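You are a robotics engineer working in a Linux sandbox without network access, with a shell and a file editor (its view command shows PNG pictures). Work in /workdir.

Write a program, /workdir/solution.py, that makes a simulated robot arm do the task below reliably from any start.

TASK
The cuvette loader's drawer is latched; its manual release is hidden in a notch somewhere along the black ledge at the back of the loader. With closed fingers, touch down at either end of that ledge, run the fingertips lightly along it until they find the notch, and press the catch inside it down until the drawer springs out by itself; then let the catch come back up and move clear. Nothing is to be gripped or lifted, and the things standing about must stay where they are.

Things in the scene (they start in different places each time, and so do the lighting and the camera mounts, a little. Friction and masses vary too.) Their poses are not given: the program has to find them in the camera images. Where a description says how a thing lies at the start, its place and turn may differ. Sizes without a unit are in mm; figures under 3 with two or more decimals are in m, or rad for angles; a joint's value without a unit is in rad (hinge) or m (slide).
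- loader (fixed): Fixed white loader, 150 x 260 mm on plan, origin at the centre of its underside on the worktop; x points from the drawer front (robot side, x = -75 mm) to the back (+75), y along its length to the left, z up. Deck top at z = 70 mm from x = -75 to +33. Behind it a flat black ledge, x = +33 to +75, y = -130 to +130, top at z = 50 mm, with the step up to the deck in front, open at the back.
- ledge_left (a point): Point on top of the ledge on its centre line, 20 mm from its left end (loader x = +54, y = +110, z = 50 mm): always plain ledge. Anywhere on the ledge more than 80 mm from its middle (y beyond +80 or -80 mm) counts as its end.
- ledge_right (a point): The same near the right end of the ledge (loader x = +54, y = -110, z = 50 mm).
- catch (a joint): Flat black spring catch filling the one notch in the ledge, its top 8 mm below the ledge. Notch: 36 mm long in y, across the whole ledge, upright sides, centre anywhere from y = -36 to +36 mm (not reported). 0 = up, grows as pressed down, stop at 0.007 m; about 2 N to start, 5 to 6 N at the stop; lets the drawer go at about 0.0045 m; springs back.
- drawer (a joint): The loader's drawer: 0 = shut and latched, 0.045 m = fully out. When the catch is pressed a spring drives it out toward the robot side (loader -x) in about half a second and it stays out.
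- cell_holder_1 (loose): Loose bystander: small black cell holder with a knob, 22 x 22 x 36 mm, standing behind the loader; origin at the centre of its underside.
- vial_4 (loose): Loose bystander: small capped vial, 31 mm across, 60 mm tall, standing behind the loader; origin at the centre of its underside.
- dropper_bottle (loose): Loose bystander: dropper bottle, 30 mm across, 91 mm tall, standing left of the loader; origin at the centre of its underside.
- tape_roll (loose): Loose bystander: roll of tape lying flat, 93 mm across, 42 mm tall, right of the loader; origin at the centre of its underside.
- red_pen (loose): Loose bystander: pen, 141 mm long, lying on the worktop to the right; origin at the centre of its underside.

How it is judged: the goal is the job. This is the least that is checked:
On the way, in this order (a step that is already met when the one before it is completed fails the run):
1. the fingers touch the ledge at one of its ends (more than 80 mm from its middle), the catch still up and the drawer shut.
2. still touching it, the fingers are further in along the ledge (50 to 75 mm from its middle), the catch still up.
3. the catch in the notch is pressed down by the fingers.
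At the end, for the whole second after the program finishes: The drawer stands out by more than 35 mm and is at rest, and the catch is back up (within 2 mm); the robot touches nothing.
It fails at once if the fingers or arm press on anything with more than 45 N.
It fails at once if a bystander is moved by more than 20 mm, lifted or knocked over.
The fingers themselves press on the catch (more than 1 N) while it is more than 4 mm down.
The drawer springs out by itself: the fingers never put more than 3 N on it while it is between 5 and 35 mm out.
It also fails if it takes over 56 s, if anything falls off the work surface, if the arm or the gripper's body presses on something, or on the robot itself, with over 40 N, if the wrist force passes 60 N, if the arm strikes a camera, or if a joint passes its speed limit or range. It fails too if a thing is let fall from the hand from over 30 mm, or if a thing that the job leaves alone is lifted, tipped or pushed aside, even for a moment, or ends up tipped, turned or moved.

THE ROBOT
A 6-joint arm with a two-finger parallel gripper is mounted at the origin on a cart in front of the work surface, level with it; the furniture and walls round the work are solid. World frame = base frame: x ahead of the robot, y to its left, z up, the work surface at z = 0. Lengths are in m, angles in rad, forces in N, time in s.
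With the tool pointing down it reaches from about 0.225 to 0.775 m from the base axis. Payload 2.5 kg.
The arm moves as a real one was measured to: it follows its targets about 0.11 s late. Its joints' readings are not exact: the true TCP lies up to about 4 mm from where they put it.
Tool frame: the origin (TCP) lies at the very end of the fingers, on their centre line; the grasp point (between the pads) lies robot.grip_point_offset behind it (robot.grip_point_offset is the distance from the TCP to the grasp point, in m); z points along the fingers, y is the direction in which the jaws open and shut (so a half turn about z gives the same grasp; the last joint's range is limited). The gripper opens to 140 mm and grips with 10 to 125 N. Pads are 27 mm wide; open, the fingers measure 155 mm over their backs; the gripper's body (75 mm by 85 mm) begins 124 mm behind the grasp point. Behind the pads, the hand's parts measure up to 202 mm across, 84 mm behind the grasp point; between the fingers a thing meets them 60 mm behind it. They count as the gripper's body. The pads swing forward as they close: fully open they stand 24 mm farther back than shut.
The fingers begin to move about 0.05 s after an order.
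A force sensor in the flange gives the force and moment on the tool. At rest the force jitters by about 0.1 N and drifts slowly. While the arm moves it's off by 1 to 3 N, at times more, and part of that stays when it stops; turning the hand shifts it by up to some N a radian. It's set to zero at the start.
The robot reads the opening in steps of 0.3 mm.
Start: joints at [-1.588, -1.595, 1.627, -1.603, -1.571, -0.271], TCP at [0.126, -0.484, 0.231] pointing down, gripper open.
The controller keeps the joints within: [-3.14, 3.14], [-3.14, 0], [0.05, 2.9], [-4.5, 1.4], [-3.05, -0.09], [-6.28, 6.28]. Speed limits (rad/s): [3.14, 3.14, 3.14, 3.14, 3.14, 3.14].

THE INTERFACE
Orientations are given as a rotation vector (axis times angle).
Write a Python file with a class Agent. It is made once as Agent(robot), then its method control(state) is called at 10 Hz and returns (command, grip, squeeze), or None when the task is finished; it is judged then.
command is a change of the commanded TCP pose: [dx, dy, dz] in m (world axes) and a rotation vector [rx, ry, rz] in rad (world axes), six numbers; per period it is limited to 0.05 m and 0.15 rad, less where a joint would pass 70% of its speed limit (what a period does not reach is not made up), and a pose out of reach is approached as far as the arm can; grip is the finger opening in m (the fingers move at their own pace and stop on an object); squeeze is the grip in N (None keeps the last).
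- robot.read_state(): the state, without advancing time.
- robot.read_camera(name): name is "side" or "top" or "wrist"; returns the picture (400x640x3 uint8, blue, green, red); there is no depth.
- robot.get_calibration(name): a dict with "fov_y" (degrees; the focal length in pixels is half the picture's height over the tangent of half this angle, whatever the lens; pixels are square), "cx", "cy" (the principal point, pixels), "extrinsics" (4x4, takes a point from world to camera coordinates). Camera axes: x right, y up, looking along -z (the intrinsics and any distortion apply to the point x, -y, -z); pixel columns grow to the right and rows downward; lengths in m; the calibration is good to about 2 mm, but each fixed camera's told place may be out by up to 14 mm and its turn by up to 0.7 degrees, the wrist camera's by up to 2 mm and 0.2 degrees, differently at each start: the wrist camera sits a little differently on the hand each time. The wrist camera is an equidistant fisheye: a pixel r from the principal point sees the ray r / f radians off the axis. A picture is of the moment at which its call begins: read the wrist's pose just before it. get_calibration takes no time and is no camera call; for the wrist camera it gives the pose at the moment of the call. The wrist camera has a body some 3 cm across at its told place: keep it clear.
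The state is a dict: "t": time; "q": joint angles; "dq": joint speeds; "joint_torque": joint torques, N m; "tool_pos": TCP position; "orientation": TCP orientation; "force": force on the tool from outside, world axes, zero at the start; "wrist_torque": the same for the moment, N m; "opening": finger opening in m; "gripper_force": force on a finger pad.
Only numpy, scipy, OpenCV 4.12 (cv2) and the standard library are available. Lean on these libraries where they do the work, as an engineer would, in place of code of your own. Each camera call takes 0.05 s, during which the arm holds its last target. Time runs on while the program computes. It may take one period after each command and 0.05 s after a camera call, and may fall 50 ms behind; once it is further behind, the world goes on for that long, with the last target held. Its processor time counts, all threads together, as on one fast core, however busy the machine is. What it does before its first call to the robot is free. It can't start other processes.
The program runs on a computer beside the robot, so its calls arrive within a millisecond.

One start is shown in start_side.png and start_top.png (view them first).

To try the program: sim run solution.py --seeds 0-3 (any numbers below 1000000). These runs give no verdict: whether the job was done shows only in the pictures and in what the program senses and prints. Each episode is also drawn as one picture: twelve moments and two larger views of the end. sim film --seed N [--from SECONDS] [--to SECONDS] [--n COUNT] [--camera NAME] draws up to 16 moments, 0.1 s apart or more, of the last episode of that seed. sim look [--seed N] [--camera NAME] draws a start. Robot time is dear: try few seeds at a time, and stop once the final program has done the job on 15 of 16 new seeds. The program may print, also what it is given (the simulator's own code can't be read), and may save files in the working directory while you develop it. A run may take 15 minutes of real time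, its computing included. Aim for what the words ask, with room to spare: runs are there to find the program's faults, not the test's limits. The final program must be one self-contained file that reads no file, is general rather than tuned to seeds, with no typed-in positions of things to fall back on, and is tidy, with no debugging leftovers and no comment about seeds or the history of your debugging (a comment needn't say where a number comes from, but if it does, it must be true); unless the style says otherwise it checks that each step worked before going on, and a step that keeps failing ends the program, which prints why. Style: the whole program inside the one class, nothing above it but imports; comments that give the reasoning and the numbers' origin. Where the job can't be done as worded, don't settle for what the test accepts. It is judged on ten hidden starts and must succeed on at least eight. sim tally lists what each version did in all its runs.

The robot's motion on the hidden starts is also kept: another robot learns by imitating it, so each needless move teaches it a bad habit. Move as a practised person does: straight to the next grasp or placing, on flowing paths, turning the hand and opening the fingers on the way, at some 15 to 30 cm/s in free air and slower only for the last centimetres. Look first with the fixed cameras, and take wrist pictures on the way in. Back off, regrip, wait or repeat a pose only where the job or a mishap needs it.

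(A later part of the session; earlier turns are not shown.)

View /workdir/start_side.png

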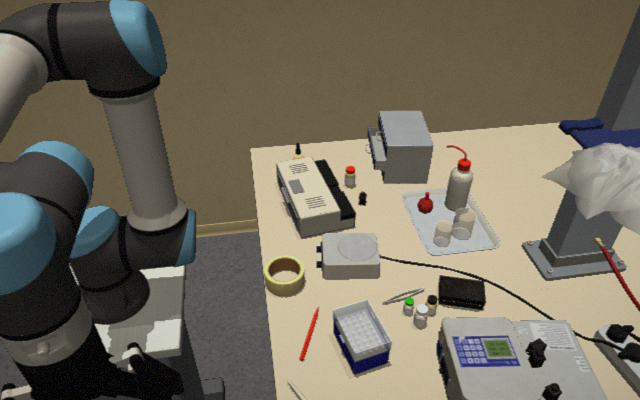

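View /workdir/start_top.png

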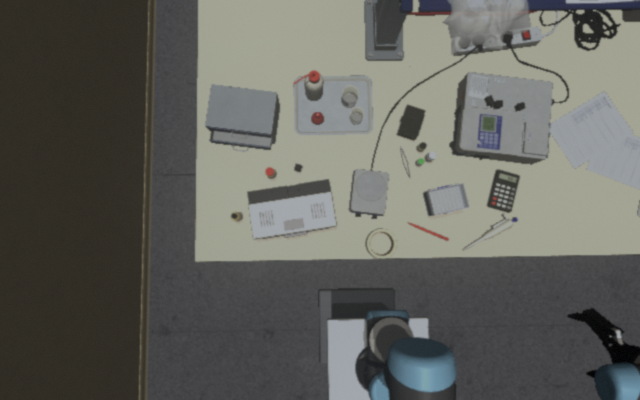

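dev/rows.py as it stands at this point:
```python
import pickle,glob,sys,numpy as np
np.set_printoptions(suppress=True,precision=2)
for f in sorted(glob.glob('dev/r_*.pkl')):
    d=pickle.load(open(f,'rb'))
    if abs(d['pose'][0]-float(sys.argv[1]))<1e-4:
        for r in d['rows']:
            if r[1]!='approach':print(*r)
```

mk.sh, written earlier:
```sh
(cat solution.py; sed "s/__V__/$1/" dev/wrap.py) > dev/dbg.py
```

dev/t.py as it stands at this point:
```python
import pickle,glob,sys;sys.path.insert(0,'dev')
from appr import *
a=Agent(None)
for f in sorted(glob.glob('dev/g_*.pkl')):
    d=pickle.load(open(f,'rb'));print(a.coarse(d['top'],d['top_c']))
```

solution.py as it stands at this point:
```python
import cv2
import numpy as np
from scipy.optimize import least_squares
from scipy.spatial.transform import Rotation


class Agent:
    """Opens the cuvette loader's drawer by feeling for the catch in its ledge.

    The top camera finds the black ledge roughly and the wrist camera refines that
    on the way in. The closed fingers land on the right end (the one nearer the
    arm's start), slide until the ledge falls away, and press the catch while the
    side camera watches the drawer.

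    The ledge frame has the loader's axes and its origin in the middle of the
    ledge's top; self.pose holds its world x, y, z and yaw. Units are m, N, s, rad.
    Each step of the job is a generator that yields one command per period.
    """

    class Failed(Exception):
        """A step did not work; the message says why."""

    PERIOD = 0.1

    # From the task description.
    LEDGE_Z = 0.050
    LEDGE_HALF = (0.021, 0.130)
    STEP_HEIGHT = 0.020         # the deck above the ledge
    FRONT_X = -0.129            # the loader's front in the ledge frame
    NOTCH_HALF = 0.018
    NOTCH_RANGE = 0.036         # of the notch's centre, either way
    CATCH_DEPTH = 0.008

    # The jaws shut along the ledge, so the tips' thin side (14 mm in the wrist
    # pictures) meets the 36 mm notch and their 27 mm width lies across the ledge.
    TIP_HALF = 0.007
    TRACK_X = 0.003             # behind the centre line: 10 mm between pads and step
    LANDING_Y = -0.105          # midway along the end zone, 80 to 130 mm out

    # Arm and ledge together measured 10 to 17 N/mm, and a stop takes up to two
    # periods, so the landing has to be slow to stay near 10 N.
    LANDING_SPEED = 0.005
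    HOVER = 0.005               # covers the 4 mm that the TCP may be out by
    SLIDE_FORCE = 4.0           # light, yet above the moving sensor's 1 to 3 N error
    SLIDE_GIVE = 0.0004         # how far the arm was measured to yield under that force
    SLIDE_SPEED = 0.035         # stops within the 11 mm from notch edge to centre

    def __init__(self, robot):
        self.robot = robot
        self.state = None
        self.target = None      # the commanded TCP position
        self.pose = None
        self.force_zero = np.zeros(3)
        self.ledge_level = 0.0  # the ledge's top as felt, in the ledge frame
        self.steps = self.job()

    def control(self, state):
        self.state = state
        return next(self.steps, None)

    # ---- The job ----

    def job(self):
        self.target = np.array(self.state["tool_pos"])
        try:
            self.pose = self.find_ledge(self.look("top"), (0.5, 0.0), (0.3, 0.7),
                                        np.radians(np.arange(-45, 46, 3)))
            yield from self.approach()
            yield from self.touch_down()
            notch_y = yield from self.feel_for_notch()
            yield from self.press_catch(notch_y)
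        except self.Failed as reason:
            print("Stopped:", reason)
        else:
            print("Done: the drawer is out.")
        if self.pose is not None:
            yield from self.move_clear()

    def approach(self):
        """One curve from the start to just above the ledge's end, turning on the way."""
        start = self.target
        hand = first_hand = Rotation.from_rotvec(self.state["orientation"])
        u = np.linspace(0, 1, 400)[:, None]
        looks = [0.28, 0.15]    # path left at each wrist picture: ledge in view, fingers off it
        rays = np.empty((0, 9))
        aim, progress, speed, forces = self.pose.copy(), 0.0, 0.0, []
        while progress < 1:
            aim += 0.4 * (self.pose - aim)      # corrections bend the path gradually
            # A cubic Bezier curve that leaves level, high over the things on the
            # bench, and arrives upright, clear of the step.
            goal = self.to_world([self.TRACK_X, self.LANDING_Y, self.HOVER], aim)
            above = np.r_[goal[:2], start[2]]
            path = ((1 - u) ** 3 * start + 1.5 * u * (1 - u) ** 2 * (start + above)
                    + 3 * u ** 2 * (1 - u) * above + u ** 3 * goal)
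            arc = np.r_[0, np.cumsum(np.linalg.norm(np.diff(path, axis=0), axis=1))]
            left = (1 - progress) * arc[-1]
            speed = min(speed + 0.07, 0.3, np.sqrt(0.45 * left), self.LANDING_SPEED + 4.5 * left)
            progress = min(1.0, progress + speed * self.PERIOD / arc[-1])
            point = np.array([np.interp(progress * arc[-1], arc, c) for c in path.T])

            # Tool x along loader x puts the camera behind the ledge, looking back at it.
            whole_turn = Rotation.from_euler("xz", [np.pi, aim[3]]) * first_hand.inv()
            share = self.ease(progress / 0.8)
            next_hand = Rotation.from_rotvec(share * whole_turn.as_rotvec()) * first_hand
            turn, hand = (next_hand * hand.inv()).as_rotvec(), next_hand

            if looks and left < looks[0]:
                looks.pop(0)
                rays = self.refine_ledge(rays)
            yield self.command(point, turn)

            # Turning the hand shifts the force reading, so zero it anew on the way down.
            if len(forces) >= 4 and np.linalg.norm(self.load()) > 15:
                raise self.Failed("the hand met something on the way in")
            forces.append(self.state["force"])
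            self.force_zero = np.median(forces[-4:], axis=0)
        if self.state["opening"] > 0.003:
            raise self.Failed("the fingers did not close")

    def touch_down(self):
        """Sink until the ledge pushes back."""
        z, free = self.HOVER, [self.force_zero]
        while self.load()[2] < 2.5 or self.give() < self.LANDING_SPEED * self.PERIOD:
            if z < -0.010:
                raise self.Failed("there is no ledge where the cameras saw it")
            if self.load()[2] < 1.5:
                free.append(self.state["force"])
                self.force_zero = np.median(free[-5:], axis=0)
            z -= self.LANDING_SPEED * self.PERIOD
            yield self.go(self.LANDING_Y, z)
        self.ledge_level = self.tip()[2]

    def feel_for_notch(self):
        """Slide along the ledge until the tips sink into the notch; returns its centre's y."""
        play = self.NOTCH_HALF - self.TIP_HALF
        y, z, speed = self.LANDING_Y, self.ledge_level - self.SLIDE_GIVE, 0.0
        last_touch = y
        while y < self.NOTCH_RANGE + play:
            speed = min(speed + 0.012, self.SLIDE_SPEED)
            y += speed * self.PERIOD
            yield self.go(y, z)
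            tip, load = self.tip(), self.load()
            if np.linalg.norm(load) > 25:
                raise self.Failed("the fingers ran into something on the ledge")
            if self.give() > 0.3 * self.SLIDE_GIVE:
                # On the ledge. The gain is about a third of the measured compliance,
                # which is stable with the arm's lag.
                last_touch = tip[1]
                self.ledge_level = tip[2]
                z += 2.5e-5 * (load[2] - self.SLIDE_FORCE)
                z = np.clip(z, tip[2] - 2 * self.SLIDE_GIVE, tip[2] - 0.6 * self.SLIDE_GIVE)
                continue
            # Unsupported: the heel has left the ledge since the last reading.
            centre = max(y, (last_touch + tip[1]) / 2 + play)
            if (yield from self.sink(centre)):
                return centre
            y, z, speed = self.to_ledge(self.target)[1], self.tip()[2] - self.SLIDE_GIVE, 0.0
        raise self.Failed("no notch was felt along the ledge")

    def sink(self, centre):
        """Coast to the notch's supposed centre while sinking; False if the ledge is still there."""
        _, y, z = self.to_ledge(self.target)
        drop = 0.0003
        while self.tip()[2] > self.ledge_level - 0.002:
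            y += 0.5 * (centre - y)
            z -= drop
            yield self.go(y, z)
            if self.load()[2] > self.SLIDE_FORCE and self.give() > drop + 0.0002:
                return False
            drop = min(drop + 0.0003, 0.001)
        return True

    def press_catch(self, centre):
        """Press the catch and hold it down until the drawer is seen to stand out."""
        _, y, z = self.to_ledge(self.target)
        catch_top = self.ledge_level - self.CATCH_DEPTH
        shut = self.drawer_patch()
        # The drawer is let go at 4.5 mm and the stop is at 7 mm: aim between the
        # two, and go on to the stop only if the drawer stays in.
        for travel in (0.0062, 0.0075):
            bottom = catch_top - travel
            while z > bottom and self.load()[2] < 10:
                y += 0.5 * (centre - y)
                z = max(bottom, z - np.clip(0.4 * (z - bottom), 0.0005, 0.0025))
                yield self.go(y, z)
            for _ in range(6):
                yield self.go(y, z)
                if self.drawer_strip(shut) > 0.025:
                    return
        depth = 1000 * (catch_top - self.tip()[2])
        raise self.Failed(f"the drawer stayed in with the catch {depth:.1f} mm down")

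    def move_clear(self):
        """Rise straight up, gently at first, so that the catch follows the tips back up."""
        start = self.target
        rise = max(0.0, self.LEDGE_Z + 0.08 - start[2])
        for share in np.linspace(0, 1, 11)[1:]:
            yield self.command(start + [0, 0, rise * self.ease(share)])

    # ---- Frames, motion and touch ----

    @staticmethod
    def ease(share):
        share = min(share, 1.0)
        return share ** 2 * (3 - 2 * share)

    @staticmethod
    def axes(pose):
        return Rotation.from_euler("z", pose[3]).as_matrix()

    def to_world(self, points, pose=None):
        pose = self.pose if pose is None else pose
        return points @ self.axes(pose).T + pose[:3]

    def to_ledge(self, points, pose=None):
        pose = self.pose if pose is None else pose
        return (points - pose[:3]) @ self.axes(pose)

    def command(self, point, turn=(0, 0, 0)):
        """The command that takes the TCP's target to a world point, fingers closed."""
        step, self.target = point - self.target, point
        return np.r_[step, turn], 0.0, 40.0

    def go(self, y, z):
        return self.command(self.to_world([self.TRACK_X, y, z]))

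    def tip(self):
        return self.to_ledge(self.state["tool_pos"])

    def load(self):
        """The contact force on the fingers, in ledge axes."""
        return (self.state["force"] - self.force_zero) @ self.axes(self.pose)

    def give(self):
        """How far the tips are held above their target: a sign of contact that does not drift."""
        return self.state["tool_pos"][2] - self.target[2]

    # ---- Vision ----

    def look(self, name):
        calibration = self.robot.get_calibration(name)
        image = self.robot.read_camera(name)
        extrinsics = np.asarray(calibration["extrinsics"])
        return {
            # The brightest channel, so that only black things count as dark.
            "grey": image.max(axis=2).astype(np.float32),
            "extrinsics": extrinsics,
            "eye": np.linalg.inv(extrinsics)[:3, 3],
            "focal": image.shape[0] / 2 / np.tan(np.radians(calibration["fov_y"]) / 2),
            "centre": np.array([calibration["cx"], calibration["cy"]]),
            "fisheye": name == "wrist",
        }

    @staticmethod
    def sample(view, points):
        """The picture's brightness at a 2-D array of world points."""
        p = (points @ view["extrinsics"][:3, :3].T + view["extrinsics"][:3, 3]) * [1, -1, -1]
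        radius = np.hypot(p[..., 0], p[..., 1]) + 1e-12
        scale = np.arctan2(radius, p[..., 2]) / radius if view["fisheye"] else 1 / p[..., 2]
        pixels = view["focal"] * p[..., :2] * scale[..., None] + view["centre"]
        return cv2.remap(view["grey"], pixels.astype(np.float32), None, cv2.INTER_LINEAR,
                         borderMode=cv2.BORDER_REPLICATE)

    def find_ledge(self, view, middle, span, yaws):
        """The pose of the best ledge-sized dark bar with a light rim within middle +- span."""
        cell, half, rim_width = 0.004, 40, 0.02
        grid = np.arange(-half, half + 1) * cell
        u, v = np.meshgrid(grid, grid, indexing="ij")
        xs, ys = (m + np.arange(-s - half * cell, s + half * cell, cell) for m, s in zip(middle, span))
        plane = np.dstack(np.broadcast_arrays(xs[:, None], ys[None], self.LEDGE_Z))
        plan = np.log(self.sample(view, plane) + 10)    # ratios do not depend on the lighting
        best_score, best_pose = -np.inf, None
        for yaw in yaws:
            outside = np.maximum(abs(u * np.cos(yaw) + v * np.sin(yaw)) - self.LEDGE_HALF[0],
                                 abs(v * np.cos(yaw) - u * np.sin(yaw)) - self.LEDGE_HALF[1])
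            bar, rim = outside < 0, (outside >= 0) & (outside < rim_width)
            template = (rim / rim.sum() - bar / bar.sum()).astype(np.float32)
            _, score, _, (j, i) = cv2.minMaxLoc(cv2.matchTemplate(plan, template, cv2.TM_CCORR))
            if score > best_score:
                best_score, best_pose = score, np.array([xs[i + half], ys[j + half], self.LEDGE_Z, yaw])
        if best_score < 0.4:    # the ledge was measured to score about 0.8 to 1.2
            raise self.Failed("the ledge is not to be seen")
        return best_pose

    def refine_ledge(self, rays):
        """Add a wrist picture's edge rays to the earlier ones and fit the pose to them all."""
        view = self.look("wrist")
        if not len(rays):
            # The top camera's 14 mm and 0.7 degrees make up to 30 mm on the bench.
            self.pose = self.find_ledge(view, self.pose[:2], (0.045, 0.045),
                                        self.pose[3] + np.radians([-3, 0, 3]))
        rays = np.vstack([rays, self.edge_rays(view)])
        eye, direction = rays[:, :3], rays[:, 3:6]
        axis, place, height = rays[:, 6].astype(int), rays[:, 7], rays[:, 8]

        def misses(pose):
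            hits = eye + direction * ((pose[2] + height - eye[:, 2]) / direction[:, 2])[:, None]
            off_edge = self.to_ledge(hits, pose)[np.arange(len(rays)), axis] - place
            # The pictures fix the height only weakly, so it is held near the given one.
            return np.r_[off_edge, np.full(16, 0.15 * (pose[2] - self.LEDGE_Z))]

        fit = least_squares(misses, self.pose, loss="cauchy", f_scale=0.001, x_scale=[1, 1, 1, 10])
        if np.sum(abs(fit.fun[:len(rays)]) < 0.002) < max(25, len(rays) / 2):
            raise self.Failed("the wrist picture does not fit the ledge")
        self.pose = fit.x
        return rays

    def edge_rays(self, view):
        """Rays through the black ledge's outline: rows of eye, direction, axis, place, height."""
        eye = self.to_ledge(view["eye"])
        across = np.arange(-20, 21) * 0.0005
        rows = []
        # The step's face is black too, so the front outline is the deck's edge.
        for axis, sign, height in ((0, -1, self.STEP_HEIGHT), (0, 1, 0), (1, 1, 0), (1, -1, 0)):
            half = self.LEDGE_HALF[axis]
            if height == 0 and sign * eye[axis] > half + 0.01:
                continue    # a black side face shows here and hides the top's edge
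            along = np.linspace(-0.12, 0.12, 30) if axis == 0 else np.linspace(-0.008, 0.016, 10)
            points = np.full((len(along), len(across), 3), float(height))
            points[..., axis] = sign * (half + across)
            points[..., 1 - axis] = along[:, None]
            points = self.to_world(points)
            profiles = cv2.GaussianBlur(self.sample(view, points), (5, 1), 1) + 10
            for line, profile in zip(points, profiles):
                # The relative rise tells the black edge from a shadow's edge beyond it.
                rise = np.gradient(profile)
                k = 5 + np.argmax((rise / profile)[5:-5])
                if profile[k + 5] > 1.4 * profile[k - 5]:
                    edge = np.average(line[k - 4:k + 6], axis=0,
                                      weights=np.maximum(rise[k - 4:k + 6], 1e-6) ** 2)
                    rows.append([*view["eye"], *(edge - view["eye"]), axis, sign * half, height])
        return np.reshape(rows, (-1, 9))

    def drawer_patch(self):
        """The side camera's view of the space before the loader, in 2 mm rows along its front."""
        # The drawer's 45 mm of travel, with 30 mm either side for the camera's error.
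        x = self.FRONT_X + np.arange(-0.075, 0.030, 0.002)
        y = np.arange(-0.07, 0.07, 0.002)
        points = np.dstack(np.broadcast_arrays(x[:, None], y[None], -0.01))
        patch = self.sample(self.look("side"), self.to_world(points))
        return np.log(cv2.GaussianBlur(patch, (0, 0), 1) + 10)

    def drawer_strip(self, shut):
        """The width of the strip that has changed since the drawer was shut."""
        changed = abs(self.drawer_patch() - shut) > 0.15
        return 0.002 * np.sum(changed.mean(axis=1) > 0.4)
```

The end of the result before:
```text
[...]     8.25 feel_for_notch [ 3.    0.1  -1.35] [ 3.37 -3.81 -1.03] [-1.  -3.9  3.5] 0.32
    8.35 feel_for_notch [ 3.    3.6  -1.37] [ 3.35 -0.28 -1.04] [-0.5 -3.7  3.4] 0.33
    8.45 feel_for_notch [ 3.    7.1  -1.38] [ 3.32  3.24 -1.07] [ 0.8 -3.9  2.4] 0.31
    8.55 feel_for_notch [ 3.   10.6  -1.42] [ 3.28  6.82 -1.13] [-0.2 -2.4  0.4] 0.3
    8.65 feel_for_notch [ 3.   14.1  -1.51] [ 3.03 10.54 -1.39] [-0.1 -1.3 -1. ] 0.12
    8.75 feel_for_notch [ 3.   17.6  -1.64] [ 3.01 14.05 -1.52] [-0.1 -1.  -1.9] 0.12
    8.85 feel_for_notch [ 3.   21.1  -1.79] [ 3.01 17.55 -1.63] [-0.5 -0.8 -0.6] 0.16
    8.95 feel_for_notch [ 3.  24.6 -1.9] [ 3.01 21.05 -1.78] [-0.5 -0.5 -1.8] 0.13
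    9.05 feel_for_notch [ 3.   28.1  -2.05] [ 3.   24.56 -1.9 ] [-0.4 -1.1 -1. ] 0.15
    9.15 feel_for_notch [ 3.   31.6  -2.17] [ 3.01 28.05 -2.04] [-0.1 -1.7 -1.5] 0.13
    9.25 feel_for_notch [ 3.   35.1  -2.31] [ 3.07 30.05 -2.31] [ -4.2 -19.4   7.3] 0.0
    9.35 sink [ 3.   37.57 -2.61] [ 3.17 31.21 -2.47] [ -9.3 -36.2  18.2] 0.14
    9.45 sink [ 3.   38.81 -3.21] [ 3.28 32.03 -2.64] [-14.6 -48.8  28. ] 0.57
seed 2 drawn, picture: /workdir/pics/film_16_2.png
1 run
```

```bash
cd /workdir; python3 - <<'E'
s=open('solution.py').read()
def rep(a,b):
    global s
    assert s.count(a)==1,a
    s=s.replace(a,b)
def between(a,b,new):
    global s
    i=s.index(a);j=s.index(b,i); s=s[:i]+new+s[j:]
between("    # Arm and ledge together","    def __init__",'''    # Arm and ledge together measured 10 to 25 N/mm and a stop takes up to two
    # periods, so the landing has to be slow to stay near 10 N.
    LANDING_SPEED = 0.004
    HOVER = 0.001               # the ledge was felt about 3 mm below its given height
    SLIDE_GIVE = 0.00035        # target this far below the tips: about 4 to 6 N when sliding
    SLIDE_SPEED = 0.035         # stops within the 11 mm from the drop to the notch's centre

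''')
rep("""        self.pose = None
""","""        self.last_target = None  # the one before it, which the lagging arm has just reached
        self.pose = None
""")
rep('self.target = np.array(self.state["tool_pos"])','self.target = self.last_target = np.array(self.state["tool_pos"])')
rep("""                looks.pop(0)
                rays = self.refine_ledge(rays)
""","""                try:
                    rays = self.refine_ledge(rays)
                    looks.pop(0)
                except self.Failed:
                    # Try again next period, but never go down on the top camera's word alone.
                    if left < 0.10:
                        if not len(rays):
                            raise
                        looks.clear()
""")
rep("""            # Turning the hand shifts""","""            if left < 0.015 and self.load()[2] > 6:
                break           # the ledge came early
            # Turning the hand shifts""")
between("    def touch_down","    def press_catch",'''    def touch_down(self):
        """Sink until the ledge both pushes back and holds the tips up."""
        z, free = self.to_ledge(self.target)[2], [self.force_zero]
        while self.load()[2] < 2.0 or self.give() < 0.00003:
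            if z < -0.012:
                raise self.Failed("there is no ledge where the cameras saw it")
            if self.load()[2] < 1.5:
                free.append(self.state["force"])
                self.force_zero = np.median(free[-5:], axis=0)
            z -= self.LANDING_SPEED * self.PERIOD
            yield self.go(self.LANDING_Y, z)
        self.ledge_level = self.tip()[2]

    def feel_for_notch(self):
        """Slide along the ledge until the tips sink into the notch; returns its centre's y.

        The moving force sensor errs by nearly as much as the touch weighs, so
        support is judged by how far the tips are held above their target.
        """
        play = self.NOTCH_HALF - self.TIP_HALF      # the tips' room either side in the notch
        reach = self.NOTCH_RANGE + play + 0.010     # with 10 mm for the cameras' error
        y, z = self.LANDING_Y, self.ledge_level - self.SLIDE_GIVE
        step, drop, centre = 0.0, 0.0, None
        while y < reach:
            if centre is None:
                step = min(step + 0.0012, self.SLIDE_SPEED * self.PERIOD)
            else:
                # Unsupported tips never run on further than the notch's centre would be.
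                step = min(step, 0.6 * (centre - y))
            y += step
            yield self.go(y, z)
            tip, load = self.tip(), self.load()
            if load[1] < -15 and load[1] < -1.5 * load[2]:
                # Far more drag than friction makes: that is the notch's far wall.
                if centre is not None and centre < tip[1] - play / 2 and step < 0:
                    continue
                y, z = tip[1] - play / 2, tip[2]
                step, centre = 0.0, tip[1] - play
            elif np.linalg.norm(load) > 30:
                raise self.Failed("the fingers pressed too hard on the ledge")
            elif self.give() > self.SLIDE_GIVE / 3:
                self.ledge_level, z = tip[2], tip[2] - self.SLIDE_GIVE
                drop, centre = 0.0, None
            else:
                if centre is None:      # the drop came about half a step ago
                    centre = tip[1] - step / 2 + play
                if tip[2] < self.ledge_level - 0.0012 and centre > -reach:
                    return centre
                if tip[2] < self.ledge_level - 0.006:
                    raise self.Failed("the fingers slid off the ledge")
                # Feel downward gently at first: the ledge has seams some 0.3 mm deep.
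                drop = min(drop + 0.00015, 0.0006)
                z -= drop
        raise self.Failed("no notch was felt along the ledge")

''')
rep("""                if centre is not None and centre < tip[1] - play / 2 and step < 0:
                    continue
""","")
rep("(0.0062, 0.0075)","(0.0060, 0.0072)")
rep("self.load()[2] < 10:","self.load()[2] < 12:")
rep("> 0.025:","> 0.030:")
rep("""        step, self.target = point - self.target, point
        return np.r_[step, turn], 0.0, 40.0""","""        self.last_target, self.target = self.target, point
        return np.r_[point - self.last_target, turn], 0.0, 40.0""")
between("    def give","    # ---- Vision",'''    def give(self):
        """How far the tips are held above where a free arm, one period behind, would be."""
        return self.state["tool_pos"][2] - self.last_target[2]

''')
between("        def misses(pose):","        return rays",'''        hits = eye + direction * ((self.LEDGE_Z + height - eye[:, 2]) / direction[:, 2])[:, None]

        def misses(plan_pose):
            local = self.to_ledge(hits, np.insert(plan_pose, 2, self.LEDGE_Z))
            return local[np.arange(len(hits)), axis] - place

        # The height stays as given: the pictures fix it only weakly, and the touch finds it.
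        fit = least_squares(misses, np.delete(self.pose, 2), loss="cauchy", f_scale=0.001,
                            x_scale=[1, 1, 10])
        if np.sum(abs(fit.fun) < 0.003) < max(25, len(rays) / 2):
            raise self.Failed("the wrist picture does not fit the ledge")
        self.pose = np.insert(fit.x, 2, self.LEDGE_Z)
''')
rep("""rays[:, 7], rays[:, 8]

""","""rays[:, 7], rays[:, 8]
""")
open('solution.py','w').write(s)
E
sh dev/mk.sh 1; sim run dev/dbg.py --seeds 0,2
```

```text
seed 0: ran (12.55 s)
  peaks (forces smoothed over 0.04 s; joint_speed as a share of its limit): {'wrist_N': 14.48, 'joint_speed': 0.28}
  printed:
    0.15 approach [-221.81 -817.89  181.2 ] [-223.5  -823.21  181.14] [-0.5 -0.5 -0.3] -0.06
    3.25 approach [   2.5  -106.73   22.34] [   1.54 -110.07   34.83] [-0.2  0.  -0. ] 0.51
    3.35 approach [   2.87 -105.48   12.61] [   2.35 -107.14   22.91] [-0.7 -1.  -0.3] 0.57
    3.45 approach [   2.97 -105.11    6.99] [   2.68 -105.76   13.52] [-1.1  0.3 -0.1] 0.91
    3.55 approach [   3.   -105.02    3.9 ] [   2.83 -105.23    7.64] [-0.2  0.1 -0.9] 0.64
    3.65 approach [   3.   -105.      2.19] [   2.92 -105.06    4.25] [-0.1 -0.  -1. ] 0.35
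    3.75 approach [   3.   -105.      1.26] [   2.95 -105.02    2.38] [ 0.3  0.2 -0.8] 0.19
    3.85 approach [   3. -105.    1.] [   2.97 -105.01    1.4 ] [ 0.2 -0.4  0.6] 0.15
    3.95 touch_down [   3.  -105.     0.6] [   3.   -105.      0.99] [-0.1  0.1  0.3] -0.01
    4.05 touch_down [   3.  -105.     0.2] [   3.  -105.     0.6] [-0.2  0.1 -0.1] 0.0
    4.15 touch_down [   3.  -105.    -0.2] [   3.  -105.     0.2] [-0.4  0.4  0.3] 0.0
    4.25 touch_down [   3.  -105.    -0.6] [   3.01 -105.     -0.2 ] [0.3 0.3 0.4] 0.0
    4.35 touch_down [   3. -105.   -1.] [   3.  -105.    -0.6] [ 0.2 -0.2 -0.1] 0.0
    4.45 touch_down [   3.  -105.    -1.4] [   3. -105.   -1.] [ 0.2  0.3 -0.3] 0.0
    4.55 touch_down [   3.  -105.    -1.8] [   3.   -105.     -1.39] [0.2 0.1 0.3] 0.01
    4.65 touch_down [   3.  -105.    -2.2] [   3.01 -105.     -1.8 ] [ 0.  -0.1 -0.2] 0.0
    4.75 touch_down [   3.  -105.    -2.6] [   3.01 -104.99   -2.19] [-0.1 -0.6  0.5] 0.01
    4.85 touch_down [   3. -105.   -3.] [   3.03 -104.99   -2.47] [-2.7 -1.4  6.6] 0.13
    4.95 feel_for_notch [   3.   -103.8    -2.82] [   3.06 -104.86   -2.49] [-4.7 -3.9 10.5] 0.51
    5.05 feel_for_notch [   3.   -101.4    -2.84] [   3.14 -104.33   -2.47] [-2.3 -7.5  8.2] 0.34
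    5.15 feel_for_notch [  3.   -97.9   -2.82] [   3.42 -101.75   -2.46] [-1.2 -6.4  5.4] 0.38
    5.25 feel_for_notch [  3.   -94.4   -2.81] [  3.45 -98.45  -2.47] [-0.1 -6.7  5.7] 0.35
    5.35 feel_for_notch [  3.   -90.9   -2.82] [  3.44 -94.96  -2.47] [ 0.  -4.7  5.9] 0.34
    5.45 feel_for_notch [  3.   -87.4   -2.82] [  3.43 -91.47  -2.48] [-0.  -5.6  5.7] 0.34
    5.55 feel_for_notch [  3.   -83.9   -2.83] [  3.43 -87.96  -2.49] [ 0.2 -5.1  6. ] 0.33
    5.65 feel_for_notch [  3.   -80.4   -2.84] [  3.43 -84.46  -2.5 ] [-0.6 -5.2  5.6] 0.33
    5.75 feel_for_notch [  3.   -76.9   -2.85] [  3.41 -80.95  -2.53] [ 0.6 -5.4  5.5] 0.31
    5.85 feel_for_notch [  3.   -73.4   -2.88] [  3.41 -77.45  -2.54] [ 0.2 -4.9  4.9] 0.32
    5.95 feel_for_notch [  3.   -69.9   -2.89] [  3.42 -73.96  -2.55] [ 1.  -5.4  5.4] 0.32
    6.05 feel_for_notch [  3.  -66.4  -2.9] [  3.43 -70.46  -2.56] [-0.2 -5.2  5.5] 0.32
    6.15 feel_for_notch [  3.   -62.9   -2.91] [  3.43 -66.96  -2.57] [ 0.3 -4.9  5.4] 0.33
    6.25 feel_for_notch [  3.   -59.4   -2.92] [  3.43 -63.46  -2.58] [-0.1 -5.5  5.3] 0.33
    6.35 feel_for_notch [  3.   -55.9   -2.93] [  3.43 -59.96  -2.59] [ 0.2 -4.9  5.9] 0.33
    6.45 feel_for_notch [  3.   -52.4   -2.94] [  3.42 -56.44  -2.6 ] [-0.1 -4.8  5.4] 0.33
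    6.55 feel_for_notch [  3.   -48.9   -2.95] [  3.42 -52.92  -2.61] [-0.4 -5.5  5.1] 0.33
    6.65 feel_for_notch [  3.   -45.4   -2.96] [  3.39 -49.37  -2.64] [ 0.4 -4.1  4.3] 0.31
    6.75 feel_for_notch [  3.   -41.9   -2.99] [  3.31 -45.72  -2.71] [-0.   0.6  0.6] 0.25
    6.85 feel_for_notch [  3.   -38.4   -3.06] [  3.25 -42.25  -2.81] [ 0.4 -3.2  3.4] 0.18
    6.95 feel_for_notch [  3.   -34.9   -3.16] [  3.31 -38.83  -2.84] [-0.6 -4.5  5.2] 0.23
    7.05 feel_for_notch [  3.   -31.4   -3.19] [  3.38 -35.41  -2.85] [-0.1 -5.7  5.4] 0.31
    7.15 feel_for_notch [  3.  -27.9  -3.2] [  3.41 -31.93  -2.86] [-0.2 -4.8  5.9] 0.33
    7.25 feel_for_notch [  3.   -24.4   -3.21] [  3.41 -28.43  -2.88] [ 0.2 -4.9  4.3] 0.33
    7.35 feel_for_notch [  3.   -20.9   -3.23] [  3.41 -24.93  -2.89] [ 0.7 -5.2  5.6] 0.33
    7.45 feel_for_notch [  3.   -17.4   -3.24] [  3.42 -21.43  -2.9 ] [ 0.5 -5.4  5. ] 0.33
    7.55 feel_for_notch [  3.   -13.9   -3.25] [  3.42 -17.93  -2.9 ] [ 0.6 -4.5  5.4] 0.33
    7.65 feel_for_notch [  3.   -10.4   -3.25] [  3.42 -14.43  -2.92] [ 0.3 -5.1  5.1] 0.33
    7.75 feel_for_notch [ 3.   -6.9  -3.27] [  3.42 -10.92  -2.93] [-0.  -4.7  5. ] 0.33
    7.85 feel_for_notch [ 3.   -3.4  -3.28] [ 3.42 -7.43 -2.93] [ 0.6 -4.9  5.5] 0.34
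    7.95 feel_for_notch [ 3.    0.1  -3.28] [ 3.41 -3.92 -2.94] [ 0.  -4.9  5.3] 0.33
    8.05 feel_for_notch [ 3.    3.6  -3.29] [ 3.41 -0.41 -2.95] [ 0.3 -4.3  4.9] 0.33
    8.15 feel_for_notch [ 3.   7.1 -3.3] [ 3.41  3.09 -2.97] [-0.2 -5.   5.4] 0.33
    8.25 feel_for_notch [ 3.   10.6  -3.32] [ 3.41  6.59 -2.98] [-0.  -5.8  5.8] 0.32
    8.35 feel_for_notch [ 3.   14.1  -3.33] [ 3.41 10.1  -2.98] [-0.3 -6.   6.2] 0.33
    8.45 feel_for_notch [ 3.   17.6  -3.33] [ 3.4  13.63 -3.01] [-0.4 -4.6  5.6] 0.33
    8.55 feel_for_notch [ 3.   21.1  -3.36] [ 3.36 17.19 -3.04] [ 0.1 -3.6  3.9] 0.3
    8.65 feel_for_notch [ 3.   24.6  -3.39] [ 3.17 20.96 -3.19] [ 0.1 -1.3 -0.5] 0.17
    8.75 feel_for_notch [ 3.   28.1  -3.54] [ 3.02 24.55 -3.39] [ 0.5  0.  -0.2] -0.0
    8.85 feel_for_notch [ 3.   31.52 -3.69] [ 3.01 28.04 -3.54] [-0.3 -0.1 -0.4] 0.0
    8.95 feel_for_notch [ 3.   32.89 -3.99] [ 3.01 31.06 -3.71] [-1.  -0.8  0. ] -0.02
    9.05 feel_for_notch [ 3.   33.43 -4.44] [ 3.   32.66 -4.02] [-0.6 -1.3 -0.1] -0.04
    9.15 feel_for_notch [ 3.   33.65 -5.04] [ 2.99 33.34 -4.48] [-0.2 -0.9  0.1] -0.04
    9.3 press_catch [ 3.   33.73 -7.54] [ 3.05 33.68 -5.46] [-0.1 -0.9  0.6] -0.42
    9.4 press_catch [  3.    33.76 -10.04] [ 3.03 33.74 -7.54] [-0.1 -0.5  0.3] -0.0
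    9.5 press_catch [  3.    33.78 -12.54] [  3.02  33.76 -10.  ] [-0.1 -0.4 -0.3] 0.03
    9.6 press_catch [  3.    33.79 -14.4 ] [  3.06  33.81 -12.2 ] [-0.9 -1.6  4.9] 0.34
    9.7 press_catch [  3.    33.79 -15.51] [  3.07  33.83 -13.94] [-1.3 -2.   4.9] 0.46
    9.8 press_catch [  3.    33.8  -16.18] [  3.1   33.81 -15.12] [-0.7 -1.5  3.7] 0.39
    9.9 press_catch [  3.    33.8  -16.68] [  3.1   33.82 -15.88] [-1.  -1.5  4.4] 0.31
    10.0 press_catch [  3.    33.8  -17.18] [  3.11  33.82 -16.41] [-0.8 -2.   4.7] 0.27
    10.1 press_catch [  3.    33.8  -17.19] [  3.11  33.82 -16.8 ] [-1.1 -1.8  5.1] 0.38
    10.2 press_catch [  3.    33.8  -17.19] [  3.1   33.82 -16.89] [-1.  -1.8  5.1] 0.3
    strip 0.046 -0.013704521500240631 [-1.  -1.8  5.1]
    Done: the drawer is out.
    10.35 move_clear [  3.    33.8  -14.47] [  3.06  33.79 -16.4 ] [-0.8 -1.8  4.1] 0.78
    10.45 move_clear [ 3.   33.8  -7.08] [  3.02  33.76 -13.35] [-0.4  0.2  1.5] 1.11
    10.55 move_clear [ 3.   33.8   3.81] [ 2.91 33.73 -6.41] [ 0.2 -0.1 -0.3] 0.66
    10.65 move_clear [ 3.   33.8  17.02] [ 2.95 33.76  4.13] [ 0.9 -0.7  0.2] 0.33
    10.75 move_clear [ 3.   33.8  31.41] [ 3.02 33.81 17.08] [-0.5 -1.   0.2] 0.05
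    10.85 move_clear [ 3.   33.8  45.79] [ 3.08 33.85 31.22] [-0.4 -0.6 -0.8] -0.18
    pose [ 0.5039  0.2764  0.05   -0.2058] level -3.19 abs 46.8
seed 2: ran (12.35 s)
  peaks (forces smoothed over 0.04 s; joint_speed as a share of its limit): {'wrist_N': 10.91, 'joint_speed': 0.28}
  printed:
    0.15 approach [-281.43 -824.14  181.2 ] [-283.5  -829.33  181.14] [-0.6 -0.8 -0.5] -0.05
    3.35 approach [   2.56 -106.26   19.59] [   1.56 -109.06   31.53] [ 1.4 -0.   0. ] 0.52
    3.45 approach [   2.9  -105.31   10.85] [   2.38 -106.63   20.23] [-1.3  0.9 -0.8] 0.64
    3.55 approach [   2.99 -105.06    6.02] [   2.69 -105.55   11.7 ] [-0.2  0.1 -0.3] 0.85
    3.65 approach [   3.   -105.      3.36] [   2.9  -105.14    6.61] [-0.  -0.4 -0.1] 0.59
    3.75 approach [   3.01 -104.99    1.9 ] [   2.92 -105.05    3.65] [-1.   0.2  0.6] 0.29
    3.85 approach [   3.   -104.99    1.09] [   2.96 -105.01    2.06] [-0.2  0.3  1.1] 0.16
    3.95 approach [   3. -105.    1.] [   2.96 -105.01    1.24] [0.  0.2 0.6] 0.15
    4.05 touch_down [   3.  -105.     0.6] [   2.99 -105.      0.96] [ 0.5 -0.4 -0. ] -0.04
    4.15 touch_down [   3.  -105.     0.2] [   3.01 -105.      0.6 ] [ 0.  -0.2  0. ] 0.0
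    4.25 touch_down [   3.  -105.    -0.2] [   3.  -105.     0.2] [ 0.1 -0.1 -0.1] 0.0
    4.35 touch_down [   3.  -105.    -0.6] [   3.   -105.01   -0.2 ] [0.4 0.1 0. ] -0.0
    4.45 touch_down [   3. -105.   -1.] [   3.   -105.     -0.59] [0.7 0.5 0.4] 0.01
    4.55 touch_down [   3.  -105.    -1.4] [   3.   -105.     -0.99] [0.5 0.4 0.3] 0.01
    4.65 touch_down [   3.  -105.    -1.8] [   3.   -105.     -1.39] [0.6 0.1 0.2] 0.01
    4.75 touch_down [   3.  -105.    -2.2] [   3.  -105.    -1.8] [-0.2  0.3 -0.1] 0.0
    4.85 touch_down [   3.  -105.    -2.6] [   3.   -105.     -2.19] [ 0.4  0.1 -0.4] 0.01
    4.95 touch_down [   3. -105.   -3.] [   3.02 -105.     -2.55] [-1.9 -0.5  4.2] 0.05
    5.05 feel_for_notch [   3.  -103.8   -2.9] [   3.04 -104.86   -2.59] [-4.1 -3.6  8.6] 0.41
    5.15 feel_for_notch [   3.   -101.4    -2.94] [   3.22 -104.04   -2.56] [-1.1 -5.1  4.8] 0.34
    5.25 feel_for_notch [  3.   -97.9   -2.91] [   3.39 -101.64   -2.56] [-0.6 -4.6  4.4] 0.37
    5.35 feel_for_notch [  3.   -94.4   -2.91] [  3.38 -98.35  -2.58] [-1.2 -4.4  3.9] 0.33
    5.45 feel_for_notch [  3.   -90.9   -2.93] [  3.37 -94.87  -2.59] [-1.  -4.6  3.5] 0.32
    5.55 feel_for_notch [  3.   -87.4   -2.94] [  3.38 -91.37  -2.6 ] [-1.3 -4.8  3.7] 0.33
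    5.65 feel_for_notch [  3.   -83.9   -2.95] [  3.39 -87.88  -2.61] [-0.9 -4.2  3.4] 0.34
    5.75 feel_for_notch [  3.   -80.4   -2.96] [  3.39 -84.37  -2.62] [-0.5 -5.3  3.8] 0.34
    5.85 feel_for_notch [  3.   -76.9   -2.97] [  3.39 -80.87  -2.63] [-0.9 -5.3  4. ] 0.33
    5.95 feel_for_notch [  3.   -73.4   -2.98] [  3.39 -77.37  -2.63] [-1.2 -4.3  3.4] 0.33
    6.05 feel_for_notch [  3.   -69.9   -2.98] [  3.39 -73.87  -2.64] [-1.7 -4.3  4.1] 0.34
    6.15 feel_for_notch [  3.   -66.4   -2.99] [  3.39 -70.36  -2.65] [-0.7 -3.8  3.5] 0.33
    6.25 feel_for_notch [  3.  -62.9  -3. ] [  3.39 -66.87  -2.66] [ 0.  -5.2  3.5] 0.33
    6.35 feel_for_notch [  3.   -59.4   -3.01] [  3.38 -63.36  -2.67] [-0.5 -4.3  3.5] 0.33
    6.45 feel_for_notch [  3.   -55.9   -3.02] [  3.39 -59.86  -2.68] [-0.8 -4.7  4. ] 0.33
    6.55 feel_for_notch [  3.   -52.4   -3.03] [  3.39 -56.36  -2.69] [-0.4 -4.8  3.3] 0.34
    6.65 feel_for_notch [  3.   -48.9   -3.04] [  3.39 -52.84  -2.69] [-1.  -4.5  2.9] 0.34
    6.75 feel_for_notch [  3.   -45.4   -3.04] [  3.37 -49.32  -2.71] [ 0.3 -3.7  3. ] 0.33
    6.85 feel_for_notch [  3.   -41.9   -3.06] [  3.33 -45.76  -2.75] [ 0.1 -3.5  3. ] 0.29
    6.95 feel_for_notch [  3.  -38.4  -3.1] [  3.16 -42.11  -2.91] [-0.9 -3.9  2.3] 0.15
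    7.05 feel_for_notch [  3.   -34.9   -3.26] [  3.24 -38.72  -2.92] [-1.  -3.8  2.7] 0.18
    7.15 feel_for_notch [  3.   -31.4   -3.27] [  3.33 -35.33  -2.94] [-0.5 -4.   4. ] 0.31
    7.25 feel_for_notch [  3.   -27.9   -3.29] [  3.36 -31.83  -2.95] [-1.9 -4.7  3.6] 0.32
    7.35 feel_for_notch [  3.  -24.4  -3.3] [  3.38 -28.34  -2.95] [-1.7 -3.9  3.3] 0.34
    7.45 feel_for_notch [  3.  -20.9  -3.3] [  3.38 -24.84  -2.96] [-0.7 -4.4  3.2] 0.34
    7.55 feel_for_notch [  3.   -17.4   -3.31] [  3.37 -21.33  -2.98] [-0.9 -4.8  3.6] 0.32
    7.65 feel_for_notch [  3.   -13.9   -3.33] [  3.37 -17.83  -2.99] [-1.1 -5.1  3.2] 0.33
    7.75 feel_for_notch [  3.   -10.4   -3.34] [  3.38 -14.33  -2.99] [-0.7 -4.6  2.6] 0.34
    7.85 feel_for_notch [ 3.   -6.9  -3.34] [  3.37 -10.83  -3.  ] [-1.3 -4.8  3.1] 0.33
    7.95 feel_for_notch [ 3.   -3.4  -3.35] [ 3.37 -7.32 -3.01] [-1.1 -5.   3.7] 0.33
    8.05 feel_for_notch [ 3.    0.1  -3.36] [ 3.37 -3.82 -3.02] [-0.4 -4.   3.9] 0.33
    8.15 feel_for_notch [ 3.    3.6  -3.37] [ 3.37 -0.31 -3.03] [-0.5 -4.6  3.8] 0.33
    8.25 feel_for_notch [ 3.    7.1  -3.38] [ 3.36  3.2  -3.05] [-1.1 -3.8  2.8] 0.33
    8.35 feel_for_notch [ 3.  10.6 -3.4] [ 3.32  6.76 -3.09] [-0.7 -3.2  2.6] 0.29
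    8.45 feel_for_notch [ 3.   14.1  -3.44] [ 3.12 10.49 -3.26] [ 0.5 -1.1 -1.8] 0.13
    8.55 feel_for_notch [ 3.   17.6  -3.61] [ 3.02 14.05 -3.44] [-0.5 -0.9 -1.9] -0.01
    8.65 feel_for_notch [ 3.   21.02 -3.76] [ 3.01 17.53 -3.6 ] [-0.3 -1.4 -1.2] 0.01
    8.75 feel_for_notch [ 3.   22.39 -4.06] [ 3.   20.57 -3.79] [-0.4 -0.8 -2.1] -0.03
    8.85 feel_for_notch [ 3.   22.93 -4.51] [ 2.99 22.16 -4.1 ] [-0.4 -0.9 -1.2] -0.04
    8.95 feel_for_notch [ 3.   23.15 -5.11] [ 2.99 22.84 -4.55] [-0.2 -0.7 -1.7] -0.04
    9.1 press_catch [ 3.   23.23 -7.61] [ 3.05 23.18 -5.54] [-0.4 -0.6 -0.9] -0.42
    9.2 press_catch [  3.    23.26 -10.11] [ 3.03 23.23 -7.62] [-0.6 -0.8 -1.7] -0.01
    9.3 press_catch [  3.    23.28 -12.61] [  3.01  23.26 -10.08] [-0.5 -1.  -1.4] 0.03
    9.4 press_catch [  3.    23.29 -14.47] [  3.05  23.31 -12.27] [-2.3 -1.2  3.3] 0.34
    9.5 press_catch [  3.    23.29 -15.59] [  3.07  23.32 -14.01] [-2.1 -1.8  3.6] 0.46
    9.6 press_catch [  3.    23.3  -16.26] [  3.09  23.31 -15.19] [-1.8 -2.   2.5] 0.4
    9.7 press_catch [  3.    23.3  -16.76] [  3.1   23.31 -15.95] [-1.9 -1.6  3.4] 0.31
    9.8 press_catch [  3.    23.3  -17.26] [  3.1   23.32 -16.47] [-1.9 -1.7  3.5] 0.29
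    9.9 press_catch [  3.    23.3  -17.26] [  3.1   23.32 -16.87] [-2.2 -1.5  3.4] 0.39
    10.0 press_catch [  3.    23.3  -17.26] [  3.1   23.32 -16.96] [-2.2 -1.6  3.4] 0.3
    strip 0.052000000000000005 -0.013695687515337222 [-2.2 -1.6  3.4]
    Done: the drawer is out.
    10.15 move_clear [  3.    23.3  -14.54] [  3.05  23.28 -16.48] [-2.  -1.7  2.2] 0.79
    10.25 move_clear [ 3.   23.3  -7.15] [  3.01  23.26 -13.42] [-0.9 -2.1  0.3] 1.12
    10.35 move_clear [ 3.   23.3   3.75] [ 2.9  23.23 -6.48] [-1.  -0.5 -2.5] 0.67
    10.45 move_clear [ 3.   23.3  16.97] [ 2.94 23.26  4.06] [-0.9 -0.4 -2.2] 0.32
    10.55 move_clear [ 3.   23.3  31.37] [ 3.02 23.3  17.03] [-0.5 -0.2 -2.1] 0.05
    10.65 move_clear [ 3.   23.3  45.76] [ 3.08 23.34 31.18] [ 0.2  0.4 -2.1] -0.19
    pose [ 0.52    0.283   0.05   -0.1697] level -3.26 abs 46.7
seed 0 drawn, picture: /workdir/pics/film_18_0.png
seed 2 drawn, picture: /workdir/pics/film_18_2.png
2 run
```

```bash
cd /workdir; python3 - <<'E'
s=open('solution.py').read()
def rep(a,b):
    global s
    assert s.count(a)==1,a
    s=s.replace(a,b)
rep("""      # the drop came about half a step ago
                    centre = tip[1] - step / 2 + play""","""      # the drop takes about one step to show
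                    centre = tip[1] - step + play""")
rep("""        while y < reach:
""","""        deadline = self.state["t"] + 15             # the whole ledge takes 5 s
        while y < reach and self.state["t"] < deadline:
""")
open('solution.py','w').write(s)
E
cat > dev/t3.py <<'E'
import pickle,glob,sys;sys.path.insert(0,'.')
import numpy as np,cv2
from solution import Agent
class R:
    def get_calibration(s,n): return s.c
    def read_camera(s,n): return s.im
r=R();a=Agent(r)
orig=cv2.matchTemplate
for f in sorted(glob.glob('dev/g_*.pkl')):
    d=pickle.load(open(f,'rb'));r.im,r.c=d['top'],d['top_c'];M=[]
    def mt(*x): m=orig(*x);M.append(m);return m
    cv2.matchTemplate=mt
    p=a.find_ledge(a.look('top'),(.5,0),(.3,.7),np.radians(np.arange(-45,46,3)))
    m=np.max(M,0);i,j=np.unravel_index(m.argmax(),m.shape);b=m.max();m[max(0,i-15):i+15,max(0,j-45):j+45]=0
    i,j=np.unravel_index(m.argmax(),m.shape);print(p.round(3),b,m.max(),.2+i*.004,-.7+j*.004)
E
python3 dev/t3.py
sh dev/mk.sh 1; cp dev/dbg.py dev/wall.py; cat >> dev/wall.py <<'E'
B2=Agent
class Agent(B2):
    hit=False
    def give(s):
        g=super().give()
        if s.ph=='feel_for_notch' and s.load()[1]<-15: s.hit=True
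        return max(g,.00012) if s.ph=='feel_for_notch' and not s.hit else g
E
sim run dev/wall.py --seeds 3 | (head -2; tail -42)
```

```text
[ 0.516  0.276  0.05  -0.209] 1.1063586 0.37003064 0.724 -0.07199999999999995
[ 0.536  0.292  0.05  -0.157] 1.0599 0.40145797 0.672 -0.36399999999999993
[0.548 0.296 0.05  0.209] 1.2268474 0.38754153 0.708 -0.051999999999999935
[0.552 0.336 0.05  0.052] 0.8222961 0.4356062 0.232 0.04400000000000004
[ 0.512  0.332  0.05  -0.209] 1.1613519 0.4437337 0.648 -0.3559999999999999
[ 0.552  0.308  0.05  -0.105] 0.9950396 0.5091038 0.656 -0.36799999999999994
[ 0.556  0.308  0.05  -0.052] 0.7830715 0.3517689 0.668 -0.37199999999999994
[ 0.544  0.256  0.05  -0.105] 0.9940685 0.44360206 0.672 -0.36399999999999993
seed 3: ran (13.9 s)
  peaks (forces smoothed over 0.04 s; joint_speed as a share of its limit): {'wrist_N': 50.0, 'joint_speed': 0.27}
 -0.6] -0.02
    12.2 move_clear [ 3.   13.46 46.26] [ 3.09 13.47 31.88] [-0.3 -0.3 -0.7] -0.2
    pose [0.5509 0.3456 0.05   0.0397] level -4.63 abs 45.4
seed 3 drawn, picture: /workdir/pics/film_19_3.png
1 run
```

```bash
cd /workdir; python3 dev/rows.py 0.5509 | tail -62
```

```text
5.85 feel_for_notch [  3.   -87.4   -3.25] [  3.33 -91.35  -2.9 ] [ 0.6 -3.5  2.9] 0.34
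5.95 feel_for_notch [  3.   -83.9   -3.25] [  3.33 -87.85  -2.91] [ 0.9 -3.6  2.8] 0.34
6.05 feel_for_notch [  3.   -80.4   -3.26] [  3.33 -84.35  -2.92] [ 0.2 -3.2  3.6] 0.34
6.15 feel_for_notch [  3.   -76.9   -3.27] [  3.33 -80.84  -2.93] [ 0.3 -3.1  3.2] 0.34
6.25 feel_for_notch [  3.   -73.4   -3.28] [  3.33 -77.34  -2.93] [ 0.2 -3.6  4. ] 0.34
6.35 feel_for_notch [  3.   -69.9   -3.28] [  3.34 -73.84  -2.93] [ 0.5 -2.6  2.7] 0.35
6.45 feel_for_notch [  3.   -66.4   -3.28] [  3.32 -70.34  -2.95] [ 0.3 -3.6  3.6] 0.33
6.55 feel_for_notch [  3.  -62.9  -3.3] [  3.33 -66.84  -2.95] [ 0.1 -3.1  3.3] 0.33
6.65 feel_for_notch [  3.  -59.4  -3.3] [  3.33 -63.34  -2.95] [ 0.7 -2.6  3.7] 0.34
6.75 feel_for_notch [  3.  -55.9  -3.3] [  3.33 -59.84  -2.96] [ 0.9 -2.9  3.7] 0.34
6.85 feel_for_notch [  3.   -52.4   -3.31] [  3.33 -56.33  -2.97] [-0.3 -3.4  2.6] 0.33
6.95 feel_for_notch [  3.   -48.9   -3.32] [  3.32 -52.81  -2.98] [-0.  -3.   2.6] 0.33
7.05 feel_for_notch [  3.   -45.4   -3.33] [  3.31 -49.29  -3.  ] [ 0.7 -3.3  3.1] 0.32
7.15 feel_for_notch [  3.   -41.9   -3.35] [  3.26 -45.7   -3.06] [ 1.3 -2.2  0.6] 0.28
7.25 feel_for_notch [  3.   -38.4   -3.41] [  3.19 -42.18  -3.17] [ 1.1 -2.8  1.7] 0.19
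7.35 feel_for_notch [  3.   -34.9   -3.52] [  3.23 -38.73  -3.18] [-0.1 -3.1  2.1] 0.22
7.45 feel_for_notch [  3.   -31.4   -3.53] [  3.29 -35.3   -3.21] [-0.2 -3.2  2.9] 0.3
7.55 feel_for_notch [  3.   -27.9   -3.56] [  3.31 -31.81  -3.21] [ 0.8 -3.7  2.4] 0.32
7.65 feel_for_notch [  3.   -24.4   -3.56] [  3.33 -28.33  -3.22] [ 0.7 -3.9  3.4] 0.34
7.75 feel_for_notch [  3.   -20.9   -3.57] [  3.33 -24.82  -3.22] [ 0.4 -3.3  3. ] 0.34
7.85 feel_for_notch [  3.   -17.4   -3.57] [  3.32 -21.3   -3.24] [ 0.4 -3.9  3.2] 0.34
7.95 feel_for_notch [  3.   -13.9   -3.59] [  3.3  -17.77  -3.27] [ 0.4 -2.8  3. ] 0.3
8.05 feel_for_notch [  3.   -10.4   -3.62] [  3.24 -14.16  -3.32] [ 0.7 -0.4  0.2] 0.26
8.15 feel_for_notch [ 3.   -6.9  -3.67] [  3.02 -10.46  -3.6 ] [ 0.4 -0.8 -0.9] 0.12
8.25 feel_for_notch [ 3.   -3.4  -3.95] [ 3.02 -6.95 -3.7 ] [ 0.3 -0.3 -1.1] 0.12
8.35 feel_for_notch [ 3.    0.1  -4.05] [ 3.01 -3.45 -3.91] [ 0.9 -0.9 -0.5] 0.12
8.45 feel_for_notch [ 3.    3.6  -4.26] [ 3.    0.06 -4.07] [ 0.2 -0.8 -0.7] 0.12
8.55 feel_for_notch [ 3.    7.1  -4.42] [ 3.01  3.56 -4.25] [ 0.5 -0.8 -1.3] 0.12
8.65 feel_for_notch [ 3.  10.6 -4.6] [ 3.01  7.05 -4.41] [ 0.9 -0.1 -0.4] 0.12
8.75 feel_for_notch [ 3.   14.1  -4.76] [ 3.08  8.81 -4.63] [ -4.1 -18.5   7.1] -0.03
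8.85 feel_for_notch [ 3.    0.01 -4.63] [ 3.16  7.93 -4.63] [-3.4 -9.1  5.3] 0.13
8.95 feel_for_notch [ 3.   -2.09 -4.98] [ 3.08  1.96 -4.69] [ 0.8 -0.6 -0.4] -0.05
9.05 feel_for_notch [ 3.   -4.19 -5.13] [ 3.09 -1.83 -4.88] [ 0.5  0.6 -1.3] 0.11
9.15 feel_for_notch [ 3.   -6.29 -5.43] [ 3.03 -4.15 -5.13] [ 0.4 -0.3 -0.4] -0.0
9.25 feel_for_notch [ 3.   -8.39 -5.88] [ 3.01 -6.26 -5.46] [-0.2  0.1 -0.1] -0.03
9.35 feel_for_notch [  3.   -10.49  -6.48] [ 3.01 -8.36 -5.9 ] [-0.5  0.3 -0.6] -0.02
9.5 press_catch [ 3.    2.28 -8.98] [ 3.12 -7.79 -6.87] [ 1.  -2.6  0.8] -0.39
9.6 press_catch [  3.     8.67 -11.48] [ 3.13  1.17 -8.9 ] [ 0.  -0.3  0.1] 0.08
9.7 press_catch [  3.    11.86 -13.98] [  3.04   7.73 -11.43] [-1.9 -8.4  7.9] 0.06
9.8 press_catch [  3.    13.46 -15.84] [  3.57   8.83 -12.93] [ -9.2 -27.2  25.5] 1.05
9.9 press_catch [  3.    13.46 -15.84] [  3.98   9.2  -13.85] [-12.  -34.3  32.5] 2.0
10.05 press_catch [  3.    13.46 -15.84] [  4.07   9.24 -13.98] [-13.3 -35.1  33.1] 1.87
10.2 press_catch [  3.    13.46 -15.84] [  4.07   9.24 -13.97] [-13.4 -35.3  33.3] 1.87
10.35 press_catch [  3.    13.46 -15.84] [  4.07   9.24 -13.97] [-13.3 -35.2  33.2] 1.87
10.5 press_catch [  3.    13.46 -15.84] [  4.07   9.24 -13.97] [-13.2 -35.   33.6] 1.87
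10.65 press_catch [  3.    13.46 -15.84] [  4.07   9.24 -13.97] [-13.5 -35.   33. ] 1.87
10.8 press_catch [  3.    13.46 -15.84] [  4.08   9.23 -13.97] [-13.3 -34.9  33.3] 1.88
10.95 press_catch [  3.    13.46 -15.84] [  4.07   9.24 -13.97] [-13.5 -34.9  32.9] 1.87
11.1 press_catch [  3.    13.46 -15.84] [  4.08   9.23 -13.97] [-13.1 -35.2  33.4] 1.87
11.25 press_catch [  3.    13.46 -15.84] [  4.08   9.23 -13.97] [-13.5 -35.   33.2] 1.87
11.4 press_catch [  3.    13.46 -15.84] [  4.07   9.24 -13.97] [-13.1 -35.   33.2] 1.87
11.55 press_catch [  3.    13.46 -15.84] [  4.08   9.23 -13.97] [-13.3 -35.3  33. ] 1.87
11.7 move_clear [  3.    13.46 -13.16] [  3.98   9.17 -13.76] [ -7.5 -33.3  19.1] 2.08
11.8 move_clear [ 3.   13.46 -5.87] [  3.69   8.88 -12.85] [ 10.  -25.5 -21. ] 0.31
11.9 move_clear [ 3.   13.46  4.86] [ 2.4   8.93 -7.69] [  2.9 -24.4 -22. ] -1.82
12.0 move_clear [ 3.   13.46 17.89] [ 2.81 12.31  4.07] [ 0.7  1.4 -1. ] -0.79
12.1 move_clear [ 3.   13.46 32.08] [ 3.07 13.37 17.87] [ 0.1 -0.5 -0.6] -0.02
12.2 move_clear [ 3.   13.46 46.26] [ 3.09 13.47 31.88] [-0.3 -0.3 -0.7] -0.2
12.3 move_clear [ 3.   13.46 59.3 ] [ 3.13 13.5  45.86] [-0.6 -0.1 -0.2] -0.4
12.4 move_clear [ 3.   13.46 70.03] [ 3.15 13.51 58.71] [ 0.6 -0.4  0.5] -0.59
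12.5 move_clear [ 3.   13.46 77.32] [ 3.17 13.53 69.25] [ 0.8 -0.2 -0.4] -0.78
12.6 move_clear [ 3.   13.46 80.  ] [ 3.19 13.52 76.38] [ 0.7 -0.1 -0.2] -0.94
```

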